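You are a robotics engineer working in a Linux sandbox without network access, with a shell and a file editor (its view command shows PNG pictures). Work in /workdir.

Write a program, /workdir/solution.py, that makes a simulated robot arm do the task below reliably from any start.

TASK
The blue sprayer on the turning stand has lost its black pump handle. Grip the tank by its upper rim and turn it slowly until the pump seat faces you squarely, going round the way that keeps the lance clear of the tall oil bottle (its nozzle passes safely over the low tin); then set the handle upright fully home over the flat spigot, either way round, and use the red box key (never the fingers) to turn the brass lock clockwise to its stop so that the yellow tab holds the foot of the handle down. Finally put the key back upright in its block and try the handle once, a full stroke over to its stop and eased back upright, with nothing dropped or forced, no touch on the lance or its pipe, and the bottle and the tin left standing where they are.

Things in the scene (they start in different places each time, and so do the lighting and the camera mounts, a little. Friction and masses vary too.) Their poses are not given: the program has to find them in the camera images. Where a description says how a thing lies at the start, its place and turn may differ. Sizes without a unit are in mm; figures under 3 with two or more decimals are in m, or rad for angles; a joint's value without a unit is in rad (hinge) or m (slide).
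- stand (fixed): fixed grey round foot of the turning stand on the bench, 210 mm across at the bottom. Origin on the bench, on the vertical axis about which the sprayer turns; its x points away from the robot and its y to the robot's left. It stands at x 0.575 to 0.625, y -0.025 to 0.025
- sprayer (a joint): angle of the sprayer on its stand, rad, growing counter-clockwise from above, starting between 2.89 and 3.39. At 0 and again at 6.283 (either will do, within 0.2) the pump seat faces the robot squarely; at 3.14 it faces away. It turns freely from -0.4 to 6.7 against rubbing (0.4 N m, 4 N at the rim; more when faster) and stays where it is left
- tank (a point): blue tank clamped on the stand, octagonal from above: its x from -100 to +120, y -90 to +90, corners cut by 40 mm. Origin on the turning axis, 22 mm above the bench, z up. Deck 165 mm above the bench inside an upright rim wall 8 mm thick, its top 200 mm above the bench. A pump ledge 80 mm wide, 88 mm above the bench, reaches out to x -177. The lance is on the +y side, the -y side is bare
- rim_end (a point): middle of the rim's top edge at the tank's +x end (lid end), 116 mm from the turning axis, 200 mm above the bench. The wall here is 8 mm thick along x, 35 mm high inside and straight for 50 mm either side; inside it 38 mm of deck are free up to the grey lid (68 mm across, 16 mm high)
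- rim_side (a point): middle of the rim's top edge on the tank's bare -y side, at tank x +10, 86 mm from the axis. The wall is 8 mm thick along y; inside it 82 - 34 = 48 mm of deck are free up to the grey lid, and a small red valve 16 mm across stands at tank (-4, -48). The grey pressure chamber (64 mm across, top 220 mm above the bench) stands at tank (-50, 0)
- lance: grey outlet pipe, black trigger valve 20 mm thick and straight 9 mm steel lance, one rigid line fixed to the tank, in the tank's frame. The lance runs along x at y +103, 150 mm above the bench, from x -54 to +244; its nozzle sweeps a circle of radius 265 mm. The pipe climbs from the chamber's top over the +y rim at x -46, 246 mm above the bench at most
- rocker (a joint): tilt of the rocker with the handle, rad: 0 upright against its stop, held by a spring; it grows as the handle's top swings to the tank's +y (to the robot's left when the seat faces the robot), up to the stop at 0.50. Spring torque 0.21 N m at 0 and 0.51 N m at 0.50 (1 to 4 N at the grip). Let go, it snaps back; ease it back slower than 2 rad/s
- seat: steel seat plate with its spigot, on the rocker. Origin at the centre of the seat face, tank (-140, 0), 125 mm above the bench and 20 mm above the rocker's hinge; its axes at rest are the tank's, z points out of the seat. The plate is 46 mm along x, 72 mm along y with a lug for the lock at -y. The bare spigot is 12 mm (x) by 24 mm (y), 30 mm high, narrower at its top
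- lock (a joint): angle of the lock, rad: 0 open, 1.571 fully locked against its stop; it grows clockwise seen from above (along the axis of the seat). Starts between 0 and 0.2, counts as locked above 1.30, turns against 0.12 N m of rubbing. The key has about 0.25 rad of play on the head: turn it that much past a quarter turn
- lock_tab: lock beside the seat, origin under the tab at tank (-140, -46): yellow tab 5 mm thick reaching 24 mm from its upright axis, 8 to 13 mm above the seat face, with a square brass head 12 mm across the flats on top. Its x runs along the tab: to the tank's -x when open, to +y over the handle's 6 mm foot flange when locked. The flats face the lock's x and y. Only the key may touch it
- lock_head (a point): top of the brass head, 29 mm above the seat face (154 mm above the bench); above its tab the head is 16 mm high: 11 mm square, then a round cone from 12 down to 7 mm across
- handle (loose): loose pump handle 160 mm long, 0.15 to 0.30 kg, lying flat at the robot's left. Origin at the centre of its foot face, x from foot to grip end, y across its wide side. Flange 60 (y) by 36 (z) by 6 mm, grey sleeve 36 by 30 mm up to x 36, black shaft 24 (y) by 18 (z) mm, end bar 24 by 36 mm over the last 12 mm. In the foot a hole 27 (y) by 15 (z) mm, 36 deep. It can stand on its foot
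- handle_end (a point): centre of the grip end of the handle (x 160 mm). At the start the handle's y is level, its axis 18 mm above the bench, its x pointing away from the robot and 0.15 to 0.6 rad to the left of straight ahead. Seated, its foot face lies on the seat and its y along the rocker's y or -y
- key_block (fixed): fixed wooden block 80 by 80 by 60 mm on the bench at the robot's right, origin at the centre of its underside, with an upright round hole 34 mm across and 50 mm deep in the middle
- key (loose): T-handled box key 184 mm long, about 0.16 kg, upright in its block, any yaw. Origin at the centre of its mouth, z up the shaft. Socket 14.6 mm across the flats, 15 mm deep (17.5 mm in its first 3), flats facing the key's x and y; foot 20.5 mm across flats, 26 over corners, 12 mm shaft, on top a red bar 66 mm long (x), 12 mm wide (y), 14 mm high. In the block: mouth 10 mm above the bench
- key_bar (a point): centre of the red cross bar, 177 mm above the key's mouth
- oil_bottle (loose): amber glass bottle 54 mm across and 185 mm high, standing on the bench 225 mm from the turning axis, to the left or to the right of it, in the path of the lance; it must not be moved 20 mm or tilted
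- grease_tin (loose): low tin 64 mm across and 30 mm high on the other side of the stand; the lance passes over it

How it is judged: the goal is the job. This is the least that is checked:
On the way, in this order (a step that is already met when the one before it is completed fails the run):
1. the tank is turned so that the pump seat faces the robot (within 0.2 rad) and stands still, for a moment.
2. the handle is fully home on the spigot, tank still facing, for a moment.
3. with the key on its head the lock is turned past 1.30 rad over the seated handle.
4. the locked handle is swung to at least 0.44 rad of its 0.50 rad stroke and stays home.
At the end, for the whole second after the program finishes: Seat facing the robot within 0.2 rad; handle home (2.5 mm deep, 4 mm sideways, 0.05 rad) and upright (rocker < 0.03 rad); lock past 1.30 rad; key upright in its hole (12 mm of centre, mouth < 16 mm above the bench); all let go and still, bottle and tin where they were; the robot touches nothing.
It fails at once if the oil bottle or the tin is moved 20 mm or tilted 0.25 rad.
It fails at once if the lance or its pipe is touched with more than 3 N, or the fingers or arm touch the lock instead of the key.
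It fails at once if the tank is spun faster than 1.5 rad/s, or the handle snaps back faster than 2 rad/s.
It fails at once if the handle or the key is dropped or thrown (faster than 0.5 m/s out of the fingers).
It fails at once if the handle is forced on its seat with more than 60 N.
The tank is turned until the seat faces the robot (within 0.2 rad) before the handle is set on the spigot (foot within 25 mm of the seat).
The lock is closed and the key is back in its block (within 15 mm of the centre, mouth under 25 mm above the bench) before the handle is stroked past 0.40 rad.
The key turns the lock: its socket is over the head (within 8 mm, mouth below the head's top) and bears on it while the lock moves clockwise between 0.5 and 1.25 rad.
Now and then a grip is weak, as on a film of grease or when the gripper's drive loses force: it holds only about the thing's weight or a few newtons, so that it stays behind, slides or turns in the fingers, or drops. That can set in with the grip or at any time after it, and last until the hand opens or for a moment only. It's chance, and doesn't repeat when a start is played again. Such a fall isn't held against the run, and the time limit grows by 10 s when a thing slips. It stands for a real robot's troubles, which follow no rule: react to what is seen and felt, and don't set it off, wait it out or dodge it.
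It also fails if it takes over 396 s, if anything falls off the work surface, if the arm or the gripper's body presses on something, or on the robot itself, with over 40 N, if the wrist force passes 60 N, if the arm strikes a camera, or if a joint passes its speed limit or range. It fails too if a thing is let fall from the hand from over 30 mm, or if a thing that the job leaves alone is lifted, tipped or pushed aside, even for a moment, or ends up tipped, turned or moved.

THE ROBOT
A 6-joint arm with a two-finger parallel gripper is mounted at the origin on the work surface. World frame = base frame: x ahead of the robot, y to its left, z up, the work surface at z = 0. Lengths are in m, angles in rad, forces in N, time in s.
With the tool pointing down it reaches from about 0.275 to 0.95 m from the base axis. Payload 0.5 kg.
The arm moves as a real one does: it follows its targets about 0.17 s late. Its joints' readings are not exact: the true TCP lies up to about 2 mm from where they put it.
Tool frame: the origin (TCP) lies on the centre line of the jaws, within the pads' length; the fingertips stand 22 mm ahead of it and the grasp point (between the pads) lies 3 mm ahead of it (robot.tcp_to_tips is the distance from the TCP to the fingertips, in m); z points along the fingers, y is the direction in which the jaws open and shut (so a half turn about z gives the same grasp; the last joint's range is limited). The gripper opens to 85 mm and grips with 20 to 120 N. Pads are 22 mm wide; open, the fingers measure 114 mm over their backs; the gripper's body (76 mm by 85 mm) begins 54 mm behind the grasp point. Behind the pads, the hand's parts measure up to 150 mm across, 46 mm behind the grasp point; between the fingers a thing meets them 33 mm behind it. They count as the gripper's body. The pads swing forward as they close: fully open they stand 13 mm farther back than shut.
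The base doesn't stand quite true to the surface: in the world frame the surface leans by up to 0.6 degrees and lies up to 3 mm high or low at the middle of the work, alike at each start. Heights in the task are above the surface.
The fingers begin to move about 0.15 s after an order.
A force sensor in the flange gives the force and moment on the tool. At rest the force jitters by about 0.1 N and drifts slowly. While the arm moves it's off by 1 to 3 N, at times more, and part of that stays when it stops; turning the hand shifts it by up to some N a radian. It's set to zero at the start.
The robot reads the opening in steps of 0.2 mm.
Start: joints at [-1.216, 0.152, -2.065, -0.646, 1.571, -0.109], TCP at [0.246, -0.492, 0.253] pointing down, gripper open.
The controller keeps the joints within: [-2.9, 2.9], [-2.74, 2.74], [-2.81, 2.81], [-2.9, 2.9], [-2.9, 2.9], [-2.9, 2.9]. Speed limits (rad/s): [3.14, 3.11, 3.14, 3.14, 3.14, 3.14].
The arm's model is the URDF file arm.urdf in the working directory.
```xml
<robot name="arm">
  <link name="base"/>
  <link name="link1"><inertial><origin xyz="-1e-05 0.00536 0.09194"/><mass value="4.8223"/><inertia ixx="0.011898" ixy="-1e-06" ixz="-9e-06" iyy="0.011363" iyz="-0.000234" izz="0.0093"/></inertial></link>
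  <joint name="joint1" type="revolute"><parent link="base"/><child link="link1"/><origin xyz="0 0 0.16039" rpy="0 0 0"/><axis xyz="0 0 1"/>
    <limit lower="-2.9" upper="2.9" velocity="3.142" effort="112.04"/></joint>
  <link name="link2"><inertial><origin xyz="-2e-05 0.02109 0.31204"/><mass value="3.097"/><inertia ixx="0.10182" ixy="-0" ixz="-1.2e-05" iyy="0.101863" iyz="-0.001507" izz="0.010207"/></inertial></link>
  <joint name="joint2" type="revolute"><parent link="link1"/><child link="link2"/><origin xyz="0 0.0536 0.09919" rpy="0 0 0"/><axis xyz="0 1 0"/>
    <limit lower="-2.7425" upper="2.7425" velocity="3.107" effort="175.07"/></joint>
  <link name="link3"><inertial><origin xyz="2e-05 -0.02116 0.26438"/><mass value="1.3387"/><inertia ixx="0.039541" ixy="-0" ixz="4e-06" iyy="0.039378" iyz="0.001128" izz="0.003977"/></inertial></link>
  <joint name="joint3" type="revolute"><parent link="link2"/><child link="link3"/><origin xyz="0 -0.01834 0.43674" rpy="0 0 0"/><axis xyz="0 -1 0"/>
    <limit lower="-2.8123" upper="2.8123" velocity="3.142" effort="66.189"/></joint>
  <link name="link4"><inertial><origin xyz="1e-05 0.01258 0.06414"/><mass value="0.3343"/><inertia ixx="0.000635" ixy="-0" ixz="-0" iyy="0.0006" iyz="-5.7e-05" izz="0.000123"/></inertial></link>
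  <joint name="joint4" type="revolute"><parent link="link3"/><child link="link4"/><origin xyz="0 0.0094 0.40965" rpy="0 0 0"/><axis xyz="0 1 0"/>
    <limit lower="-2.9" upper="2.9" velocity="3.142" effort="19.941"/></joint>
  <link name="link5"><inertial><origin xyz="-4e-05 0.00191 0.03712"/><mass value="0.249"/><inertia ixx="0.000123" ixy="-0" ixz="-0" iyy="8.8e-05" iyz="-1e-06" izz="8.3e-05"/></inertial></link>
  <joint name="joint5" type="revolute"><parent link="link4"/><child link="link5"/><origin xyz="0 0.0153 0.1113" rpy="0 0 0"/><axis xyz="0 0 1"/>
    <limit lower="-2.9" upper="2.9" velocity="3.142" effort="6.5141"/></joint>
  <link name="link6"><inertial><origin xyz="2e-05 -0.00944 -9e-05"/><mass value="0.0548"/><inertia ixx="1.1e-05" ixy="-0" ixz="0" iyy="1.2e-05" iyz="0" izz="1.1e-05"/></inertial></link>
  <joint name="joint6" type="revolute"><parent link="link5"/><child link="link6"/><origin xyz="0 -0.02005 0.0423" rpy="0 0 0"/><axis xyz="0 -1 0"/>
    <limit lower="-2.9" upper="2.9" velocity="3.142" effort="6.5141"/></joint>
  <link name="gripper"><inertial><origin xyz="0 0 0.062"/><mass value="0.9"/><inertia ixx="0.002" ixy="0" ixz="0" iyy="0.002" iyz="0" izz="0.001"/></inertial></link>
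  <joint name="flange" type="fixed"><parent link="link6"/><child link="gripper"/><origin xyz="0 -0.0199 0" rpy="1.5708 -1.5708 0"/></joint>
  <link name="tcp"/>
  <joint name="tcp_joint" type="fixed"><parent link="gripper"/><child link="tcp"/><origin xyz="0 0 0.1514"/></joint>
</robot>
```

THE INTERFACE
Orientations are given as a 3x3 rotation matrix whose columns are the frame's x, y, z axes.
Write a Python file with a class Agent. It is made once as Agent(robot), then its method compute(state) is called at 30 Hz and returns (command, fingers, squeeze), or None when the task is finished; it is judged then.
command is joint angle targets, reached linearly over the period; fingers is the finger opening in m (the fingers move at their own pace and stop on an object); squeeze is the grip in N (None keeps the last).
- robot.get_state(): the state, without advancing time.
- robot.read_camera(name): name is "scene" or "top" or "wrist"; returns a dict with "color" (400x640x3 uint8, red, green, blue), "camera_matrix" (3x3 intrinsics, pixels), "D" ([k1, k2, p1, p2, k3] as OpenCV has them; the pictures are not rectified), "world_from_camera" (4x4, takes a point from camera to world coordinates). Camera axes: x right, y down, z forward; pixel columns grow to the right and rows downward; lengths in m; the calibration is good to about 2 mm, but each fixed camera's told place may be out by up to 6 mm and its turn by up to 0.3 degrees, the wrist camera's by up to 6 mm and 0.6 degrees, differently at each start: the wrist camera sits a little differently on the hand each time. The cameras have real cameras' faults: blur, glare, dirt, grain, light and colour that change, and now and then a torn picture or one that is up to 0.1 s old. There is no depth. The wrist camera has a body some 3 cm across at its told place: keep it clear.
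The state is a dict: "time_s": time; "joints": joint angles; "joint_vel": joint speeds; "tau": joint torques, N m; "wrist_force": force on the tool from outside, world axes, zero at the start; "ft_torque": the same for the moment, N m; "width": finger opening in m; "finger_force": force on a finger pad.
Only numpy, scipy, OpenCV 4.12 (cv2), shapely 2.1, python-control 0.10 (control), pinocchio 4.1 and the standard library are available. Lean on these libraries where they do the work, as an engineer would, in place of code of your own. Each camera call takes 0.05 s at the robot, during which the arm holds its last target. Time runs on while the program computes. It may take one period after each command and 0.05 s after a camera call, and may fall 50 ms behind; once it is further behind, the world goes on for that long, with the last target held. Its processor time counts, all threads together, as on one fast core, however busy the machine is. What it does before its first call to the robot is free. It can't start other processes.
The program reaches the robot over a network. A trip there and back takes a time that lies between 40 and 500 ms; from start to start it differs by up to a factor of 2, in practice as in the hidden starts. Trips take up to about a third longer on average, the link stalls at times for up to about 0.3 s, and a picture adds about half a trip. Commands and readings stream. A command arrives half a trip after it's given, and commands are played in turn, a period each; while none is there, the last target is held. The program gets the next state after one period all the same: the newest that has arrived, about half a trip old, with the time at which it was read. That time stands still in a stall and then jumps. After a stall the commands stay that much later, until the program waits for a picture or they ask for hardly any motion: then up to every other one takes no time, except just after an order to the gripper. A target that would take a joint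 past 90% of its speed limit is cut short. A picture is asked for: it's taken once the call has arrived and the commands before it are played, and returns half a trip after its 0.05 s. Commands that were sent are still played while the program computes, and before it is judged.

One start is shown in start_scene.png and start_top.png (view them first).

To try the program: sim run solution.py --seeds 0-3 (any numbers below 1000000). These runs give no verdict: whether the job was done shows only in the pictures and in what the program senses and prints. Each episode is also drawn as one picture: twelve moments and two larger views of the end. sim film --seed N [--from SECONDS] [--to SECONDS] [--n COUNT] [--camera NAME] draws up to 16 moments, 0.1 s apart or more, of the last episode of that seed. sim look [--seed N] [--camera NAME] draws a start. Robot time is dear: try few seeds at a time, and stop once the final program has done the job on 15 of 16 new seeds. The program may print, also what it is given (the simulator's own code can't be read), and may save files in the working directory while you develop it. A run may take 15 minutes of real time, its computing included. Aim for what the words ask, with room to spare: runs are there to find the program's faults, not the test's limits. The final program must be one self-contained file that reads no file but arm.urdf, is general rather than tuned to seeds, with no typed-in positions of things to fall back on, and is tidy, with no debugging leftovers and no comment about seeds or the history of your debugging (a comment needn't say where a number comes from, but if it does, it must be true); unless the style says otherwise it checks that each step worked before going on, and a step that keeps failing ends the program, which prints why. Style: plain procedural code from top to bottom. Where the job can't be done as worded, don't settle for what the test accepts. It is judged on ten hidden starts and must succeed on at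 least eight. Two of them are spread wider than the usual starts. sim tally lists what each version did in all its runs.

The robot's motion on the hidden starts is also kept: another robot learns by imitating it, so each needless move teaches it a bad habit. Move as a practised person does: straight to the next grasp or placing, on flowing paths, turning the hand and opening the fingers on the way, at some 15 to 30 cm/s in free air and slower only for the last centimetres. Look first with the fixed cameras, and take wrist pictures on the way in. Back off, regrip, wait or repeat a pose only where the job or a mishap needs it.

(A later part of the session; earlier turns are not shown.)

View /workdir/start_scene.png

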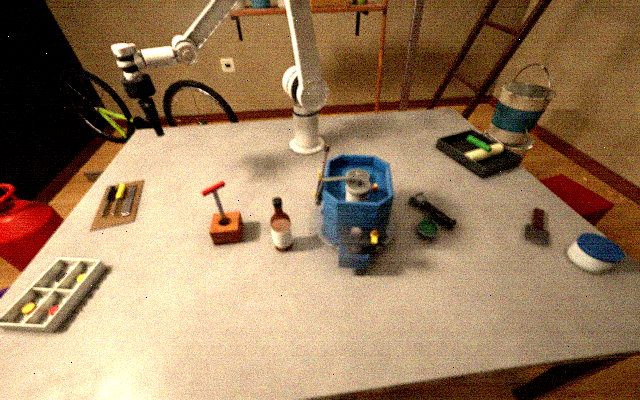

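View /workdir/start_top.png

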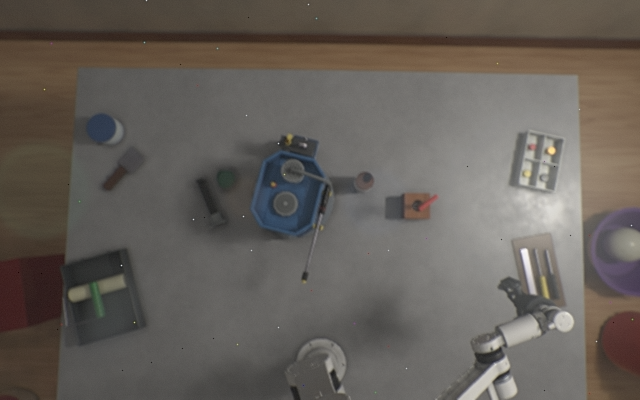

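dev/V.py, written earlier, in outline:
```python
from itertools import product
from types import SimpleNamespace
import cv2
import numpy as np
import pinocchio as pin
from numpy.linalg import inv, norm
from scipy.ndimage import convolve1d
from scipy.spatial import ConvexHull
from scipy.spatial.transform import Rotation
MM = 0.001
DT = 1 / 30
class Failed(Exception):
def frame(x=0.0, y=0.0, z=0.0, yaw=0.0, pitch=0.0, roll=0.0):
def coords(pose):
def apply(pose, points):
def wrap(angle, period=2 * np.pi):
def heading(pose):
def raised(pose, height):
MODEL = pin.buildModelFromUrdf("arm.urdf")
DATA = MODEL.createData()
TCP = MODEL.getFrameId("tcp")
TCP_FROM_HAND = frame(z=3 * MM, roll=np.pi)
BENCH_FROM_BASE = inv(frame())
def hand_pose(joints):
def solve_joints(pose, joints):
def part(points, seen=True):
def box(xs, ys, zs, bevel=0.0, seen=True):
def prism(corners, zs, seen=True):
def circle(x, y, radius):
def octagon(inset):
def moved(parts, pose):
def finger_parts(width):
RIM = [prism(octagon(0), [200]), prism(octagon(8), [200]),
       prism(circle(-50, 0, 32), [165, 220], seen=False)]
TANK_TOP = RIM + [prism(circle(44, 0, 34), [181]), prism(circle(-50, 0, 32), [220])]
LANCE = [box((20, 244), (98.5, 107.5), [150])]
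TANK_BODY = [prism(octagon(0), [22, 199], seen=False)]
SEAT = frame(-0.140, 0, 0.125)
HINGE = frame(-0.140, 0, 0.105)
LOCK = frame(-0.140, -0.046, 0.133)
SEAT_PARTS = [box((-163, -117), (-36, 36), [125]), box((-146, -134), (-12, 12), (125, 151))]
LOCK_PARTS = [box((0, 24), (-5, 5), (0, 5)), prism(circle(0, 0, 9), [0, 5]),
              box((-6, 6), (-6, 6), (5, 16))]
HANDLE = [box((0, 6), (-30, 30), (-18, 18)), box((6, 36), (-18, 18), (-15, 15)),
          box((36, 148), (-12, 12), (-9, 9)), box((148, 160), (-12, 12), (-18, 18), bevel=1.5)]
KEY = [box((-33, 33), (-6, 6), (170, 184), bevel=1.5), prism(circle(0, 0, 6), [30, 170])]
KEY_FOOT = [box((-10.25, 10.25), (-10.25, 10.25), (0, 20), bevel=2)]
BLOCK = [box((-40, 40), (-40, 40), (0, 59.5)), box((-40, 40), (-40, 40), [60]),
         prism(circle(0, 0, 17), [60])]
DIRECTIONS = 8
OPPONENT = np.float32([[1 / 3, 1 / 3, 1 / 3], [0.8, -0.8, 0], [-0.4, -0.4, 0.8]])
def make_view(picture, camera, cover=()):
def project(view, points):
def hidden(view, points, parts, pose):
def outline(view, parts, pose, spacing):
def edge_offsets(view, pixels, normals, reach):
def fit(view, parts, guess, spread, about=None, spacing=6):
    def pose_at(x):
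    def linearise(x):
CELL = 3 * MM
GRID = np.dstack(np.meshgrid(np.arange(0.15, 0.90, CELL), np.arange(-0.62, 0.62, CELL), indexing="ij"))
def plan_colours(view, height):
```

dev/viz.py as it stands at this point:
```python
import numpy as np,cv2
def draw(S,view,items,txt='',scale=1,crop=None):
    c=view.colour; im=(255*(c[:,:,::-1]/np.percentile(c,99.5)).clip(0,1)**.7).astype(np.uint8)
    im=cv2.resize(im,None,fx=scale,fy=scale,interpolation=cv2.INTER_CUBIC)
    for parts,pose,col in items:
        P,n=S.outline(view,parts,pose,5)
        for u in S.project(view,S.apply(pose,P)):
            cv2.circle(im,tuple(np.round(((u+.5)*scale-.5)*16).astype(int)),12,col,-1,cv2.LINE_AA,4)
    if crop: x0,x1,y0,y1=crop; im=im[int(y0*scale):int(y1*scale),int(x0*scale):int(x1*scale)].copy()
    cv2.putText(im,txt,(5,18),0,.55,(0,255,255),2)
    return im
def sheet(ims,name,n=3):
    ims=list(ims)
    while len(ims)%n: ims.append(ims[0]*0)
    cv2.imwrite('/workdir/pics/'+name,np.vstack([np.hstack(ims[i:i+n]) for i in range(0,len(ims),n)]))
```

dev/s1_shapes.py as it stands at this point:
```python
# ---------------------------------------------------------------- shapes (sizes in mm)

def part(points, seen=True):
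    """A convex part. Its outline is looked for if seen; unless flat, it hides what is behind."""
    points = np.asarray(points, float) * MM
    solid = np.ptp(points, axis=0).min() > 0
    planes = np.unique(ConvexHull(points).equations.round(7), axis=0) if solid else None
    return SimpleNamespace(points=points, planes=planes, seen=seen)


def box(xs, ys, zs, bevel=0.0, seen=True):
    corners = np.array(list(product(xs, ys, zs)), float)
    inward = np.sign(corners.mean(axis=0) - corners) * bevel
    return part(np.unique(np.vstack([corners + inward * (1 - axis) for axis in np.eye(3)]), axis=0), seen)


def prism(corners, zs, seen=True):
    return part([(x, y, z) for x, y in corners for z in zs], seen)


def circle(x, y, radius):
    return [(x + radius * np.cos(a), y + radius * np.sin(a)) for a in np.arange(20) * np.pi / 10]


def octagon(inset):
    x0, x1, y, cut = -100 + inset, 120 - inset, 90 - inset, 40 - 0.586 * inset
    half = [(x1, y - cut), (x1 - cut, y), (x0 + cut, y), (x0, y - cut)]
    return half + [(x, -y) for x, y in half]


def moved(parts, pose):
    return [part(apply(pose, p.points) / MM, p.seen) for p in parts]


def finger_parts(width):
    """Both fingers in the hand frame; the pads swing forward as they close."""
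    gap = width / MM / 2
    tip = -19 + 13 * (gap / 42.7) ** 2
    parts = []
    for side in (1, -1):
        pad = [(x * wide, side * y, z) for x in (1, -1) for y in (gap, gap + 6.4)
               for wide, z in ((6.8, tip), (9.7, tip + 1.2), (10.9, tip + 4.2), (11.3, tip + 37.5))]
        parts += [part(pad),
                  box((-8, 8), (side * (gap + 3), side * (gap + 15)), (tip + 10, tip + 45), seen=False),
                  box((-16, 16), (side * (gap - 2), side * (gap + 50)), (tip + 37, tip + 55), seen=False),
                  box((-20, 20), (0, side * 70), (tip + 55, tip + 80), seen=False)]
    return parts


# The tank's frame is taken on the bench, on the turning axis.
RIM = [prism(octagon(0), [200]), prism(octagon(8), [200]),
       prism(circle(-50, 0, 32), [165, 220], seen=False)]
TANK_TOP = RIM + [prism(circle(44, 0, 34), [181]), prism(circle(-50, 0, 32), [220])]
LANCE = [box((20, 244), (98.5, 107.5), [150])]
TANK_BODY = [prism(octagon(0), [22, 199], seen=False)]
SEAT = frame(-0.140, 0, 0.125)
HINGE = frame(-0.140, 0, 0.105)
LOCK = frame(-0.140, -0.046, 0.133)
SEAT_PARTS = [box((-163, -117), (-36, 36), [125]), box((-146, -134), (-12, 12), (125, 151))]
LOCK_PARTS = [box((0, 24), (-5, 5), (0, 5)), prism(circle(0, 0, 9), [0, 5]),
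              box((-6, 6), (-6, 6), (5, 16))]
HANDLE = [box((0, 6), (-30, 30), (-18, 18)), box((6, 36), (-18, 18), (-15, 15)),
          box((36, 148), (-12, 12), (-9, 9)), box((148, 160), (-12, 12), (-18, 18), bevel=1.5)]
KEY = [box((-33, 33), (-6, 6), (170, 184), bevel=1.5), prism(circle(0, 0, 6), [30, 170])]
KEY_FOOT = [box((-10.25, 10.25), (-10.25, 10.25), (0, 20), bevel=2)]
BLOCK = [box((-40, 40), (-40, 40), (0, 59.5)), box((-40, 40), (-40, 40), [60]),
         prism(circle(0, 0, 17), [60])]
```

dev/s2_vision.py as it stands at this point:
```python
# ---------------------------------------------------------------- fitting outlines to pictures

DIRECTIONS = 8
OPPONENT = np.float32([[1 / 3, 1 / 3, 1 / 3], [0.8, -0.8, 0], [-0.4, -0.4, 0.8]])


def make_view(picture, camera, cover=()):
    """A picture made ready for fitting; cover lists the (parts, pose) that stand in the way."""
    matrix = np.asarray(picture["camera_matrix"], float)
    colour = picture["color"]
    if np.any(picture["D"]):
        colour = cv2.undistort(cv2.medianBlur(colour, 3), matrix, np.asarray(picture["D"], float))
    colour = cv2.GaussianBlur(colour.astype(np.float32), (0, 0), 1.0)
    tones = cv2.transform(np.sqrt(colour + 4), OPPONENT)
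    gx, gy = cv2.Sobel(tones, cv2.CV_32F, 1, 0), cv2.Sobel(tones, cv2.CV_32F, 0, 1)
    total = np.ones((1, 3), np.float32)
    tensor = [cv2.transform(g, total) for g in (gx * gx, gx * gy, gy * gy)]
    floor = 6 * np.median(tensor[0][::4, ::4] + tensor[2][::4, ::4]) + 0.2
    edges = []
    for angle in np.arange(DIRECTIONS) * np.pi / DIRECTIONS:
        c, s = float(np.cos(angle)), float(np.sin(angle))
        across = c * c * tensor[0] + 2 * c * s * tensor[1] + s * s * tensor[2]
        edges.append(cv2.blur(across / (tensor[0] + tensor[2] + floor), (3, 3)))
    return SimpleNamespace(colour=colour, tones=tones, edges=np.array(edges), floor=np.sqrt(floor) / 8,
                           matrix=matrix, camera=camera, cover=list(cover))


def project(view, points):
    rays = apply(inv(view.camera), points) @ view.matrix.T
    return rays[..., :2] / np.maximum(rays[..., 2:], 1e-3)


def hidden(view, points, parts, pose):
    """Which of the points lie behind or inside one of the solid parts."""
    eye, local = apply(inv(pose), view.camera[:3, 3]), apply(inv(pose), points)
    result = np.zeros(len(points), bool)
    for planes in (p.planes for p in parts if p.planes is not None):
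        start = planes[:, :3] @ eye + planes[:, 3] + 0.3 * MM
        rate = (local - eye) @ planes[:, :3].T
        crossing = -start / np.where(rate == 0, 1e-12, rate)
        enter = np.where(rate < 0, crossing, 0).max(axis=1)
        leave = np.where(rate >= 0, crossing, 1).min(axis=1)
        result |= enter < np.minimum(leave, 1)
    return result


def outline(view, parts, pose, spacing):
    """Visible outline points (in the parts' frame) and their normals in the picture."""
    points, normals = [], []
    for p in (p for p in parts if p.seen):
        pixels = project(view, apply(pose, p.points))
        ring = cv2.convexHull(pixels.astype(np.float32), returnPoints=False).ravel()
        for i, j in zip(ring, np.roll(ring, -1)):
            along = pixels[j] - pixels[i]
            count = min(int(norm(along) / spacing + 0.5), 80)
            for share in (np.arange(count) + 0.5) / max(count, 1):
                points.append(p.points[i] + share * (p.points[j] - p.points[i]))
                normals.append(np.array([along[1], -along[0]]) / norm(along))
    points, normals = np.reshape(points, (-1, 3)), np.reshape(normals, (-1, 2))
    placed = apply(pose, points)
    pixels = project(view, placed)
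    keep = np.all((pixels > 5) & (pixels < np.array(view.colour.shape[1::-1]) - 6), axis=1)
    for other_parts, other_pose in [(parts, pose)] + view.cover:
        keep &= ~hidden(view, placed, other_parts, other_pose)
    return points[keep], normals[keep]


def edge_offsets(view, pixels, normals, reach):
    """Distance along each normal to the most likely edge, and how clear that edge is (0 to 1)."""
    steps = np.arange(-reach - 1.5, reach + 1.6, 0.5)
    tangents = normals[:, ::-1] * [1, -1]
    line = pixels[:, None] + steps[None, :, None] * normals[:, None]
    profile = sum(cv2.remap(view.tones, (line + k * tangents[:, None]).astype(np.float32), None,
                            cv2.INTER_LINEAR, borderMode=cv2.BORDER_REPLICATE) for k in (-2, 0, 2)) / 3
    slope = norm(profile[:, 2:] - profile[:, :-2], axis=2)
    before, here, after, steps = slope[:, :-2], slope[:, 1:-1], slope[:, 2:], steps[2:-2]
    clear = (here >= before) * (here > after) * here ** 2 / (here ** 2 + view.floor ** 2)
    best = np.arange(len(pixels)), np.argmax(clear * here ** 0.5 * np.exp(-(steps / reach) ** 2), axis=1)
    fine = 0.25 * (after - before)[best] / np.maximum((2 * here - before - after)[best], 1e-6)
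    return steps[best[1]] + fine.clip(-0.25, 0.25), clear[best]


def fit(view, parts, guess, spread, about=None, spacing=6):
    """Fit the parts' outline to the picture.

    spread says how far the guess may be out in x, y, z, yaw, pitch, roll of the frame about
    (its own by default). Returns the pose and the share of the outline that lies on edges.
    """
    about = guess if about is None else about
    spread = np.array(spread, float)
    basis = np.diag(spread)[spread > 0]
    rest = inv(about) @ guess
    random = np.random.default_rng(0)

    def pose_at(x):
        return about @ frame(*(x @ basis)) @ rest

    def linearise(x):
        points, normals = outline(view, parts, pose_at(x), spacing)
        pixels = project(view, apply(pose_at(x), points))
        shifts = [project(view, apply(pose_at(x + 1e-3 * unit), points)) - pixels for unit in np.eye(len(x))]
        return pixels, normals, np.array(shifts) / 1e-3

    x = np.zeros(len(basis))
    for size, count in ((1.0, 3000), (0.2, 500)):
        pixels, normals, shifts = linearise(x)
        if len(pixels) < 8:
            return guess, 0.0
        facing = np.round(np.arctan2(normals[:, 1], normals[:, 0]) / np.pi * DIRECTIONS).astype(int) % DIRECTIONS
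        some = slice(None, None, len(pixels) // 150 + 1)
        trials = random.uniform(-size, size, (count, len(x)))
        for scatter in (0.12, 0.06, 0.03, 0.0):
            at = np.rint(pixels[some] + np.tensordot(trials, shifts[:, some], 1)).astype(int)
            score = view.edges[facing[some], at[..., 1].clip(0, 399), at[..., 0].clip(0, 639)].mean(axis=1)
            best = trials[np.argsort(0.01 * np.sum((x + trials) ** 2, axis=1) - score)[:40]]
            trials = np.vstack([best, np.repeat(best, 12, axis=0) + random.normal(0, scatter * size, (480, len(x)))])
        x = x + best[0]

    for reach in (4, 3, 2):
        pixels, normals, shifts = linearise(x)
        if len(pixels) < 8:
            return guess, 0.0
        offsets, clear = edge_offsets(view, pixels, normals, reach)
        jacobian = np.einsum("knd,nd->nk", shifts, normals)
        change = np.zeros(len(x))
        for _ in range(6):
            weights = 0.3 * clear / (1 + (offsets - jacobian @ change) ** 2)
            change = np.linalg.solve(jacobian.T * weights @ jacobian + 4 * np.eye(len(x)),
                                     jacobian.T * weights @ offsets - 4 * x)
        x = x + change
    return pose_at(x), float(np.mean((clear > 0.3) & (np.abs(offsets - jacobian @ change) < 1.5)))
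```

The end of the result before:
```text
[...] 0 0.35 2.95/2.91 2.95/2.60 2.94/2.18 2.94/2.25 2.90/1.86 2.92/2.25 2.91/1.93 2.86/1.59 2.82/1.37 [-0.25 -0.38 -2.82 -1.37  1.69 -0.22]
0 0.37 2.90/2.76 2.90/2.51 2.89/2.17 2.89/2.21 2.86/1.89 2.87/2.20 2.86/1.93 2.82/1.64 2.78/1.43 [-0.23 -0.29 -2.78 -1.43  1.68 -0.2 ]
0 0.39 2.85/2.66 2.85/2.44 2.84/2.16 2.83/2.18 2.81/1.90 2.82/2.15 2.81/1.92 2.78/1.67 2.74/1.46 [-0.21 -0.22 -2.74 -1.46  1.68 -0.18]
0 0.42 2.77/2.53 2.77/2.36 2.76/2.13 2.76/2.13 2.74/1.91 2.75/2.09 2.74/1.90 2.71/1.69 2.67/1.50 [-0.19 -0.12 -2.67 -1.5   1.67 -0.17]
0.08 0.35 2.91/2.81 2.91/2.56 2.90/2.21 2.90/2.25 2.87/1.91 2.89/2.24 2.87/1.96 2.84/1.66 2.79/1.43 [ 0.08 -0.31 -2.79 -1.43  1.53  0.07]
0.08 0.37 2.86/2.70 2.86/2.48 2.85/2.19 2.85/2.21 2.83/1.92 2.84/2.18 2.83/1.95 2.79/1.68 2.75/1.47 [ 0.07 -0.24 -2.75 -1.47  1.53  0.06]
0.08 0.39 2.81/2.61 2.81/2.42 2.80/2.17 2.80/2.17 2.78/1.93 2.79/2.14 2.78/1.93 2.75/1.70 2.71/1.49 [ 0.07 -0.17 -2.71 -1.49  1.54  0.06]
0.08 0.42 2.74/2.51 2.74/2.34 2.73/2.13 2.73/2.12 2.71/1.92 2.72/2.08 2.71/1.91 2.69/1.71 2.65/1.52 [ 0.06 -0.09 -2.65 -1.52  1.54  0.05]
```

```bash
cd /workdir/dev; python - <<'E'
s=open('s1_shapes.py').read()
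s=s.replace('''RIM = [prism(octagon(0), [200]), prism(octagon(8), [200]),
       prism(circle(-50, 0, 32), [165, 220], seen=False)]''','''RIM = [prism(octagon(0.5), [199.5]), prism(octagon(8), [199.5]), prism(octagon(1), [22, 198], seen=False),
       prism(circle(-50, 0, 32), [165, 220], seen=False)]''').replace('''TANK_BODY = [prism(octagon(0), [22, 199], seen=False)]\n''','').replace("circle(44, 0, 34), [181]","circle(40, 0, 34), [181]")
s=s.replace("TANK_TOP = RIM +","TANK_TOP = RIM[:2] +")
open('s1_shapes.py','w').write(s)
s=open('s2_vision.py').read()
a=s.index("    points, normals = [], []"); b=s.index("    placed = apply(pose, points)")
s=s[:a]+'''    points, normals = [], []
    for p in (p for p in parts if p.seen):
        pixels = project(view, apply(pose, p.points))
        ring = cv2.convexHull(pixels.astype(np.float32), returnPoints=False).ravel()
        after = np.roll(ring, -1)
        along = pixels[after] - pixels[ring]
        lengths = norm(along, axis=1).clip(1e-6, 600)
        ends = np.cumsum(lengths)
        marks = np.arange(spacing / 2, ends[-1], spacing)
        side = np.searchsorted(ends, marks)
        share = ((ends[side] - marks) / lengths[side])[:, None]
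        points.append(share * p.points[ring[side]] + (1 - share) * p.points[after[side]])
        normals.append(along[side, ::-1] * [1, -1] / norm(along[side], axis=1, keepdims=True))
    points, normals = np.vstack(points), np.vstack(normals)
'''+s[b:]
open('s2_vision.py','w').write(s)
E
cat > s4_motion.py <<'E'
# ---------------------------------------------------------------- moving and sensing

FAST, NEAR, SLOW, CREEP = 0.26, 0.12, 0.04, 0.012
TURN_RADIUS = 0.2       # a radian of hand rotation is timed like this much travel
DELAY = 0.75            # from a command until its effect is read back


def send(arm, pose=None):
    """One control period."""
    if pose is not None:
        arm.joints, arm.pose = solve_joints(pose, arm.joints), pose
    yield arm.joints, arm.fingers, arm.squeeze


def pause(arm, seconds):
    for _ in range(round(seconds / DT)):
        yield from send(arm)


def profile(points, durations, blend):
    """Samples, one per period, along straight legs whose corners and ends are rounded off."""
    times = np.r_[0, np.cumsum(np.maximum(durations, DT))]
    half = round(blend / DT / 2)
    ticks = np.arange(-half + 1, times[-1] / DT + half + 1) * DT
    window = np.hanning(2 * half + 3)[1:-1]
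    samples = np.array([np.interp(ticks, times, column) for column in np.transpose(points)]).T
    return convolve1d(samples, window / window.sum(), axis=0, mode="nearest")


def follow(arm, poses, until=None):
    """Send the poses in turn. Returns True if until() cut that short."""
    for pose in poses:
        yield from send(arm, pose)
        if until and until():
            return True
    return False


def glide(arm, *legs, blend=0.6, until=None):
    """Flow through (pose, speed) legs without stopping between them."""
    points = np.array([coords(arm.pose)] + [coords(pose) for pose, _ in legs])
    steps = np.diff(points, axis=0)
    lengths = np.maximum(norm(steps[:, :3], axis=1), TURN_RADIUS * norm(steps[:, 3:], axis=1))
    samples = profile(points, lengths / [speed for _, speed in legs], blend)
    return (yield from follow(arm, (frame(*sample) for sample in samples), until))


def sensed_pose(arm):
    return hand_pose(arm.state["joints"])


def load(arm, count=3):
    """Force and moment on the tool, averaged over the latest readings."""
    return np.mean(arm.loads[-count:], axis=0)


def close_fingers(arm, squeeze):
    """Close until the fingers stand still; returns the opening."""
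    arm.fingers, arm.squeeze = 0.0, squeeze
    opening = arm.state["width"]
    for _ in range(round(2.5 / DT)):
        yield from send(arm)
        if arm.state["width"] < opening - 2 * MM and np.ptp(arm.widths[-4:]) < 0.5 * MM and arm.state["finger_force"] > 0:
            break
    return arm.state["width"]


def open_fingers(arm, opening):
    arm.fingers = opening
    yield from pause(arm, 0.35)


def top_view(arm):
    picture = arm.robot.read_camera("top")
    return make_view(picture, BENCH_FROM_BASE @ picture["world_from_camera"])


def wrist_view(arm):
    picture = arm.robot.read_camera("wrist")
    hand = BENCH_FROM_BASE @ picture["world_from_camera"] @ inv(arm.told_mount)
    view = make_view(picture, hand @ arm.mount, [(finger_parts(arm.robot.get_state()["width"]), hand)])
    view.hand = hand
    return view


def look(arm):
    yield from pause(arm, 0.2)
    return wrist_view(arm)


def calibrate_wrist_camera(arm):
    """Find where the camera really sits on the hand from the fingertips in its picture."""
    for _ in range(3):
        picture = arm.robot.read_camera("wrist")
        state = arm.robot.get_state()
        told = inv(hand_pose(state["joints"])) @ BENCH_FROM_BASE @ picture["world_from_camera"]
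        shift, quality = fit(make_view(picture, told), finger_parts(state["width"]), np.eye(4),
                             (0.008, 0.008, 0.008, 0.01, 0.01, 0.01), about=told, spacing=3)
        if quality > 0.6:
            arm.told_mount, arm.mount = told, inv(shift) @ told
            return
    raise Failed("the wrist camera does not show the fingertips")


E
cat > s5_job.py <<'E'
UPRIGHT = frame(pitch=-np.pi / 2)

def lock_parts(angle):
    return moved(LOCK_PARTS, LOCK @ frame(yaw=np.pi - angle))

def P(*a):
    print(*[np.round(x,3) if isinstance(x,(float,np.ndarray)) else x for x in a])

def job(arm):
    calibrate_wrist_camera(arm)
    top = top_view(arm)
    tank, q = find_tank(top, np.pi + np.array([-0.2, 0.0, 0.2]))
    bottle, qb = find_bottle(top, tank)
    handle, qh = find_lying_handle(top, (GRID[..., 1] > .15) & (distance_map(tank) > .18) & (GRID[..., 1] < .55), np.arange(-.1, 1, .12))
    block, ql = find_block(top, tank)
    bar, qk = find_bar(top, .187, distance_map(block) < .02)
    way = 1 if bottle[1, 3] > tank[1, 3] else -1
    side = frame(yaw=way * np.pi / 2)
    arm.fingers = 0.032
    yield from glide(arm, (tank @ frame(0.06, 0, 0.32) @ side, FAST))
    view = yield from look(arm)
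    rough = tank
    tank, q = fit(view, RIM + SEAT_PARTS + lock_parts(.1), tank, (.018, .018, .005, .05, 0, 0))
    P('tank', coords(tank), q, way)
    shift = frame(*(tank[:2, 3] - rough[:2, 3]))
    handle, bottle, block, bar = (shift @ x for x in (handle, bottle, block, bar))
    grip = frame(.116, 0, .196) @ side
    yield from glide(arm, (tank @ raised(grip, .045), FAST), (tank @ grip, NEAR))
    w = yield from close_fingers(arm, 30)
    P('rim', w)
    sweep = way * (-way * heading(tank) % (2 * np.pi))
    yield from follow(arm, (tank @ frame(yaw=a) @ grip for a, in profile([[0], [sweep]], [abs(sweep) / .6], 1.2)))
    tank = tank @ frame(yaw=sweep)
    view = yield from look(arm)
    t2, q = fit(view, RIM, tank, (.003, .003, .002, .05, 0, 0))
    P('tank', coords(t2), q)
    yield from open_fingers(arm, .032)
    above = handle @ frame(.10, 0, .21)
    arm.fingers = .045
    yield from glide(arm, (raised(arm.pose, .09), FAST), (frame(*above[:2, 3] * .7 + .3 * arm.pose[:2, 3], .29, heading(above)*.7+.3*heading(arm.pose)), FAST), (above, FAST))
    view = yield from look(arm)
    handle, q = fit(view, HANDLE, handle, (.015, .012, .003, .1, 0, 0), handle @ frame(.08))
    P('handle', coords(handle), q)
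    grasp = frame(G, 0, .008, pitch=np.radians(PHI))
    yield from glide(arm, (handle @ raised(grasp, .05), FAST), (handle @ grasp, NEAR))
    w = yield from close_fingers(arm, 70)
    view = yield from look(arm)
    h2, q = fit(view, HANDLE, view.hand @ inv(grasp), (.004, .002, .004, 0, .03, 0), view.hand)
    P('inhand0', w, coords(inv(h2) @ view.hand), q)
    seated = tank @ SEAT @ UPRIGHT
    hover = frame(0, .07, .05) @ seated @ grasp
    yield from glide(arm, (raised(arm.pose, .05), NEAR), (frame(*(hover[:2, 3] * .3 + .7 * arm.pose[:2, 3]), .2, heading(arm.pose) * .7, .1), FAST), (hover, FAST))
    view = yield from look(arm)
    h2, q = fit(view, HANDLE, view.hand @ inv(grasp), (.004, .002, .004, 0, .03, 0), view.hand)
    P('inhand1', coords(inv(h2) @ view.hand), q)
    view.cover.append((HANDLE, h2))
    tank, q = fit(view, RIM + SEAT_PARTS + lock_parts(.1), tank, (.005, .005, .003, .03, 0, 0))
    P('tank', coords(tank), q)
    seated = tank @ SEAT @ UPRIGHT
    arm.squeeze = 20
    yield from glide(arm, (raised(seated, .042) @ grasp, NEAR), (raised(seated, .033) @ grasp, SLOW), blend=.4)
    yield from pause(arm, .7)
    zero = load(arm, 6)
    hit = yield from glide(arm, (raised(seated, -.005) @ grasp, CREEP), until=lambda: (load(arm) - zero)[2] > 12, blend=.2)
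    P('seat', hit, coords(sensed_pose(arm) @ inv(grasp) @ inv(UPRIGHT))[:3] - seated[:3, 3], load(arm) - zero)
    yield from pause(arm, .8)
    P('seat', coords(sensed_pose(arm) @ inv(grasp) @ inv(UPRIGHT))[:3] - seated[:3, 3], load(arm) - zero)
    yield from open_fingers(arm, .042)
    key = bar @ frame(yaw=wrap(heading(bar) + .4, np.pi) - .4 - heading(bar), z=-.177)
    clear = frame(*seated[:2, 3], .33, pitch=np.radians(PHI - 90) * .7)
    yield from glide(arm, (raised(arm.pose, .03), NEAR), (clear, FAST), (key @ frame(0.01, 0, .26), FAST))
    view = yield from look(arm)
    key, q = fit(view, KEY, key, (.012, .012, .004, .25, 0, 0))
    view.cover.append((KEY, key))
    block, qb = fit(view, BLOCK, block, (.012, .012, .004, .1, 0, 0))
    P('key', coords(key), q, coords(block), qb)
    grasp = frame(z=.172)
    arm.fingers = .035
    yield from glide(arm, (key @ raised(grasp, .04), FAST), (key @ grasp, NEAR))
    w = yield from close_fingers(arm, 40)
    head = tank @ LOCK @ frame(z=.021, yaw=-.1)
    hover = frame(-.005, -.035, .015) @ head @ grasp
    yield from glide(arm, (raised(arm.pose, .085), NEAR), (frame(-.01, -.07, 0) @ hover, FAST), (hover, NEAR))
    view = yield from look(arm)
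    k2, q = fit(view, KEY + KEY_FOOT, view.hand @ inv(grasp), (.003, .002, .004, 0, .03, .015), view.hand)
    P('keyinhand', w, coords(inv(view.hand) @ k2), q)
    view.cover.append((KEY + KEY_FOOT, k2))
    tank, q = fit(view, RIM + lock_parts(.1) + moved(HANDLE, SEAT @ UPRIGHT), tank, (.005, .005, .003, .03, 0, 0))
    P('tank', coords(tank), q)
    grasp = inv(k2) @ view.hand
    head = tank @ LOCK @ frame(z=.021, yaw=-.1)
    arm.squeeze = 20
    yield from glide(arm, (raised(head, .012) @ grasp, NEAR), (raised(head, .003) @ grasp, SLOW), blend=.4)
    yield from pause(arm, .7)
    zero = load(arm, 6)
    hit = yield from glide(arm, (raised(head, -.013) @ grasp, CREEP), until=lambda: (load(arm) - zero)[2] > 8, blend=.2)
    yield from pause(arm, .8)
    P('head', hit, coords(sensed_pose(arm) @ inv(grasp))[:3] - head[:3, 3], load(arm) - zero)
    arm.squeeze = 40
    on = arm.pose @ inv(grasp)
    hit = yield from follow(arm, (on @ frame(yaw=-a) @ grasp for a, in profile([[0], [1.55], [2.05]], [1.55 / .9, .5 / .2], .4)), until=lambda: (load(arm) - zero)[5] > .35)
    P('lock', hit, heading(sensed_pose(arm)) - heading(on), load(arm) - zero)
    back = on @ frame(yaw=-1.6) @ grasp
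    yield from glide(arm, (back, NEAR), blend=.3)
    yield from glide(arm, (raised(back, .03), SLOW*1.5), (frame(-.02, -.03, .04) @ back, NEAR), blend=.3)
    view = yield from look(arm)
    k2, q = fit(view, KEY + KEY_FOOT, view.hand @ inv(grasp), (.003, .002, .004, 0, .03, .015), view.hand)
    P('keyinhand', coords(inv(view.hand) @ k2), q)
    view.cover.append((KEY + KEY_FOOT, k2))
    tank, q = fit(view, RIM + lock_parts(1.57) + moved(HANDLE, SEAT @ UPRIGHT), tank, (.005, .005, .003, .03, 0, 0))
    P('tank', coords(tank), q)
    grasp = inv(k2) @ view.hand
    home = frame(*block[:3, 3], -.8) @ frame(z=.010)
    yield from glide(arm, (frame(-.01, -.05) @ arm.pose, FAST), (raised(home, .095) @ grasp, FAST), (raised(home, .055) @ grasp, NEAR), (raised(home, .008) @ grasp, SLOW))
    zero = load(arm, 6)
    hit = yield from glide(arm, (raised(home, -.003) @ grasp, CREEP), until=lambda: (load(arm) - zero)[2] > 5, blend=.2)
    yield from pause(arm, .8)
    P('block', hit, coords(sensed_pose(arm) @ inv(grasp))[:3] - home[:3, 3], load(arm) - zero)
    yield from open_fingers(arm, .045)
    grasp = frame(-.14, 0, .275)
    yield from glide(arm, (raised(arm.pose, .06), NEAR), (tank @ frame(0, -.1, .07) @ grasp, FAST), (tank @ frame(0, -.03, .06) @ grasp, FAST))
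    view = yield from look(arm)
    tank, q = fit(view, RIM + lock_parts(1.57) + moved(HANDLE, SEAT @ UPRIGHT), tank, (.005, .005, .003, .03, 0, 0))
    P('tank', coords(tank), q)
    yield from glide(arm, (tank @ raised(grasp, .04), NEAR), (tank @ grasp, NEAR), blend=.4)
    w = yield from close_fingers(arm, 20)
    yield from pause(arm, .3)
    zero = load(arm, 6)
    swing = lambda a: tank @ HINGE @ frame(roll=-a) @ inv(HINGE) @ grasp
    hit = yield from follow(arm, (swing(a) for a, in profile([[0], [.46], [.57]], [.46 / .4, .11 / .06], .4)), until=lambda: (load(arm) - zero)[1] < -14)
    a = -coords(arm.pose)[5]
    P('stroke', hit, a, coords(sensed_pose(arm))[5], load(arm) - zero)
    yield from follow(arm, (swing(a) for a, in profile([[a], [0]], [a / .4], .6)))
    yield from pause(arm, .2)
    yield from open_fingers(arm, .045)
    yield from glide(arm, (raised(arm.pose, .07), NEAR))
    view = yield from look(arm)
    tank, q = fit(view, RIM + lock_parts(1.57) + moved(HANDLE, SEAT @ UPRIGHT), tank, (.005, .005, .003, .03, 0, 0))
    P('tank', coords(tank), q)

G, PHI = .11, 50

E
cat > s6_agent.py <<'E'
class Agent:
    def __init__(self, robot):
        joints = np.array(robot.get_state()["joints"], float)
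        self.arm = SimpleNamespace(robot=robot, joints=joints, pose=hand_pose(joints), fingers=0.085,
                                   squeeze=30, state=None, loads=[], widths=[])
        self.commands = job(self.arm)

    def compute(self, state):
        self.arm.state = state
        self.arm.loads.append(np.r_[state["wrist_force"], state["ft_torque"]])
        self.arm.widths.append(state["width"])
        return next(self.commands, None)
E
cat > shim.py <<'E'


# ---- dev logging
import pickle as _pk, time as _tm, os as _os
_name = '/workdir/data/r_%d_%d.pkl' % (_tm.time(), _os.getpid())
_f = open(_name, 'wb'); print('LOG', _name)
_now = [0]
def _put(*x): _pk.dump(x, _f); _f.flush()
_mv, _fit, _A = make_view, fit, Agent
_n = [0]
def make_view(picture, camera, cover=()):
    v = _mv(picture, camera, cover); _n[0] += 1; v.id = _n[0]
    _put('view', v.id, _now[0], picture, camera); return v
def fit(view, parts, guess, spread, about=None, spacing=6):
    r = _fit(view, parts, guess, spread, about, spacing)
    _put('fit', view.id, parts, guess, spread, about, spacing, r, list(view.cover), getattr(view, 'hand', None)); return r
class Agent(_A):
    def compute(self, state):
        _now[0] = state['time_s']
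        r = _A.compute(self, state)
        _put('tick', state, r, self.arm.pose)
        return r
E
cat > build.sh <<'E'
cd /workdir/dev; cat s0_head.py s1_shapes.py s2_vision.py s3_find.py s4_motion.py s5_job.py s6_agent.py > V.py; cat V.py shim.py > run.py
E
cat > show.py <<'E'
import V as S,pickle,sys,numpy as np
from V import *
from viz import *
def read(f):
    out=[]
    with open(f,'rb') as h:
        while True:
            try: out.append(pickle.load(h))
            except Exception: return out
def plot(L,t0=0,t1=1e9):
    import matplotlib.pyplot as plt
    T=[x for x in L if x[0]=='tick' and x[2] is not None and t0<=x[1]['time_s']<=t1]
    t=np.array([x[1]['time_s'] for x in T]); f,ax=plt.subplots(5,figsize=(19,13),sharex=True)
    C=np.array([coords(hand_pose(x[1]['joints'])) for x in T]); D=np.array([coords(x[3]) for x in T])
    for i,c in enumerate('rgb'):
        ax[0].plot(t,C[:,i],c); ax[0].plot(t,D[:,i],c+':'); ax[1].plot(t,C[:,3+i],c); ax[1].plot(t,D[:,3+i],c+':')
        ax[2].plot(t,[x[1]['wrist_force'][i] for x in T],c); ax[3].plot(t,[x[1]['ft_torque'][i] for x in T],c)
    ax[4].plot(t,[x[1]['width']*1e3 for x in T]); ax[4].plot(t,[x[1]['finger_force'] for x in T]); ax[4].plot(t,[x[2][1]*1e3 for x in T],':')
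    for a in ax: a.grid()
    plt.tight_layout(); plt.savefig('/workdir/pics/plot.png')
if __name__=='__main__':
    L=read(sys.argv[1]); t0,t1=map(float,sys.argv[2:4]) if len(sys.argv)>2 else (0,1e9)
    plot(L,t0,t1); ims=[]
    for x in L:
        if x[0]=='view' and t0<=x[2]<=t1:
            v=make_view(x[3],x[4]); fits=[y for y in L if y[0]=='fit' and y[1]==x[1]]
            im=None; items=[]
            c=v.colour; im=(255*(c[:,:,::-1]/np.percentile(c,99.5)).clip(0,1)**.7).astype(np.uint8).copy()
            for k,y in enumerate(fits):
                v.cover=y[8]; P_,n=outline(v,y[2],y[7][0],6)
                for u in project(v,apply(y[7][0],P_)): cv2.circle(im,tuple(np.round(u*16).astype(int)),10,[(0,255,0),(0,0,255),(255,0,255),(0,255,255)][k%4],-1,cv2.LINE_AA,4)
            cv2.putText(im,'%d t=%.1f '%(x[1],x[2])+' '.join('%.2f'%y[7][1] for y in fits),(5,18),0,.55,(0,255,255),2); ims.append(im)
    if ims: sheet(ims,'views.png',3)
E
sh build.sh; cd ..; time sim run dev/run.py --seeds 3
```

```text
seed 3: ran (72.03 s, 1.37 s of it while the program computed)
  peaks (forces smoothed over 0.04 s; joint_speed as a share of its limit): {'wrist_N': 49.41, 'joint_speed': 0.65}
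  printed:
    LOG /workdir/data/r_1799216001_6790.pkl
    tank [ 5.630e-01  5.100e-02  1.000e-03 -3.094e+00  0.000e+00  0.000e+00] 0.684 1
    rim 0.008
    tank [ 0.562  0.049  0.002 -0.003  0.     0.   ] 0.981
    handle [ 0.454  0.37   0.017  0.029 -0.     0.   ] 0.813
    inhand0 0.023 [0.112 0.    0.007 0.    0.871 0.   ] 0.699
    inhand1 [ 0.113 -0.001  0.005  0.     0.88   0.   ] 0.962
    tank [ 0.564  0.05  -0.001  0.    -0.     0.   ] 0.659
    seat False [0.002 0.    0.001] [ 2.713 -0.527  8.086  0.135 -1.338 -0.054]
    seat [0.004 0.    0.001] [-5.7180e+00 -7.2100e-01  3.0681e+01  3.2900e-01 -1.7730e+00  2.0000e-02]
    key [ 0.517 -0.292  0.009 -1.966  0.     0.   ] 0.875 [ 0.518 -0.292  0.001 -0.001  0.     0.   ] 0.944
    keyinhand 0.011 [-0.     0.001 -0.171  0.     0.004  0.005] 0.94
    tank [ 0.562  0.052 -0.001 -0.002  0.     0.   ] 0.783
    head False [ 0.     0.    -0.013] [ 0.439  0.39  -0.235  0.001 -0.035  0.004]
    lock False -1.996 [ 6.622 -2.225 -0.949 -0.16  -1.296  0.218]
    keyinhand [-0.     0.001 -0.171 -0.     0.008  0.   ] 0.917
    tank [ 0.565  0.051 -0.    -0.012  0.     0.   ] 0.933
    block False [ 0.001 -0.001 -0.001] [-1.503e+00  8.480e-01  9.021e+00  3.110e-01  5.840e-01  1.000e-03]
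    tank [ 0.562  0.052  0.002 -0.003  0.     0.   ] 0.768
    stroke False 0.57 -0.552 [-5.000e-03 -3.451e+00  1.088e+01 -5.780e-01  3.140e-01 -1.300e-01]
    tank [ 0.562  0.052  0.    -0.021  0.     0.   ] 0.697
seed 3 drawn, picture: /workdir/pics/film_14_3.png
1 run

real	1m38.843s
user	0m0.056s
sys	0m0.005s
```

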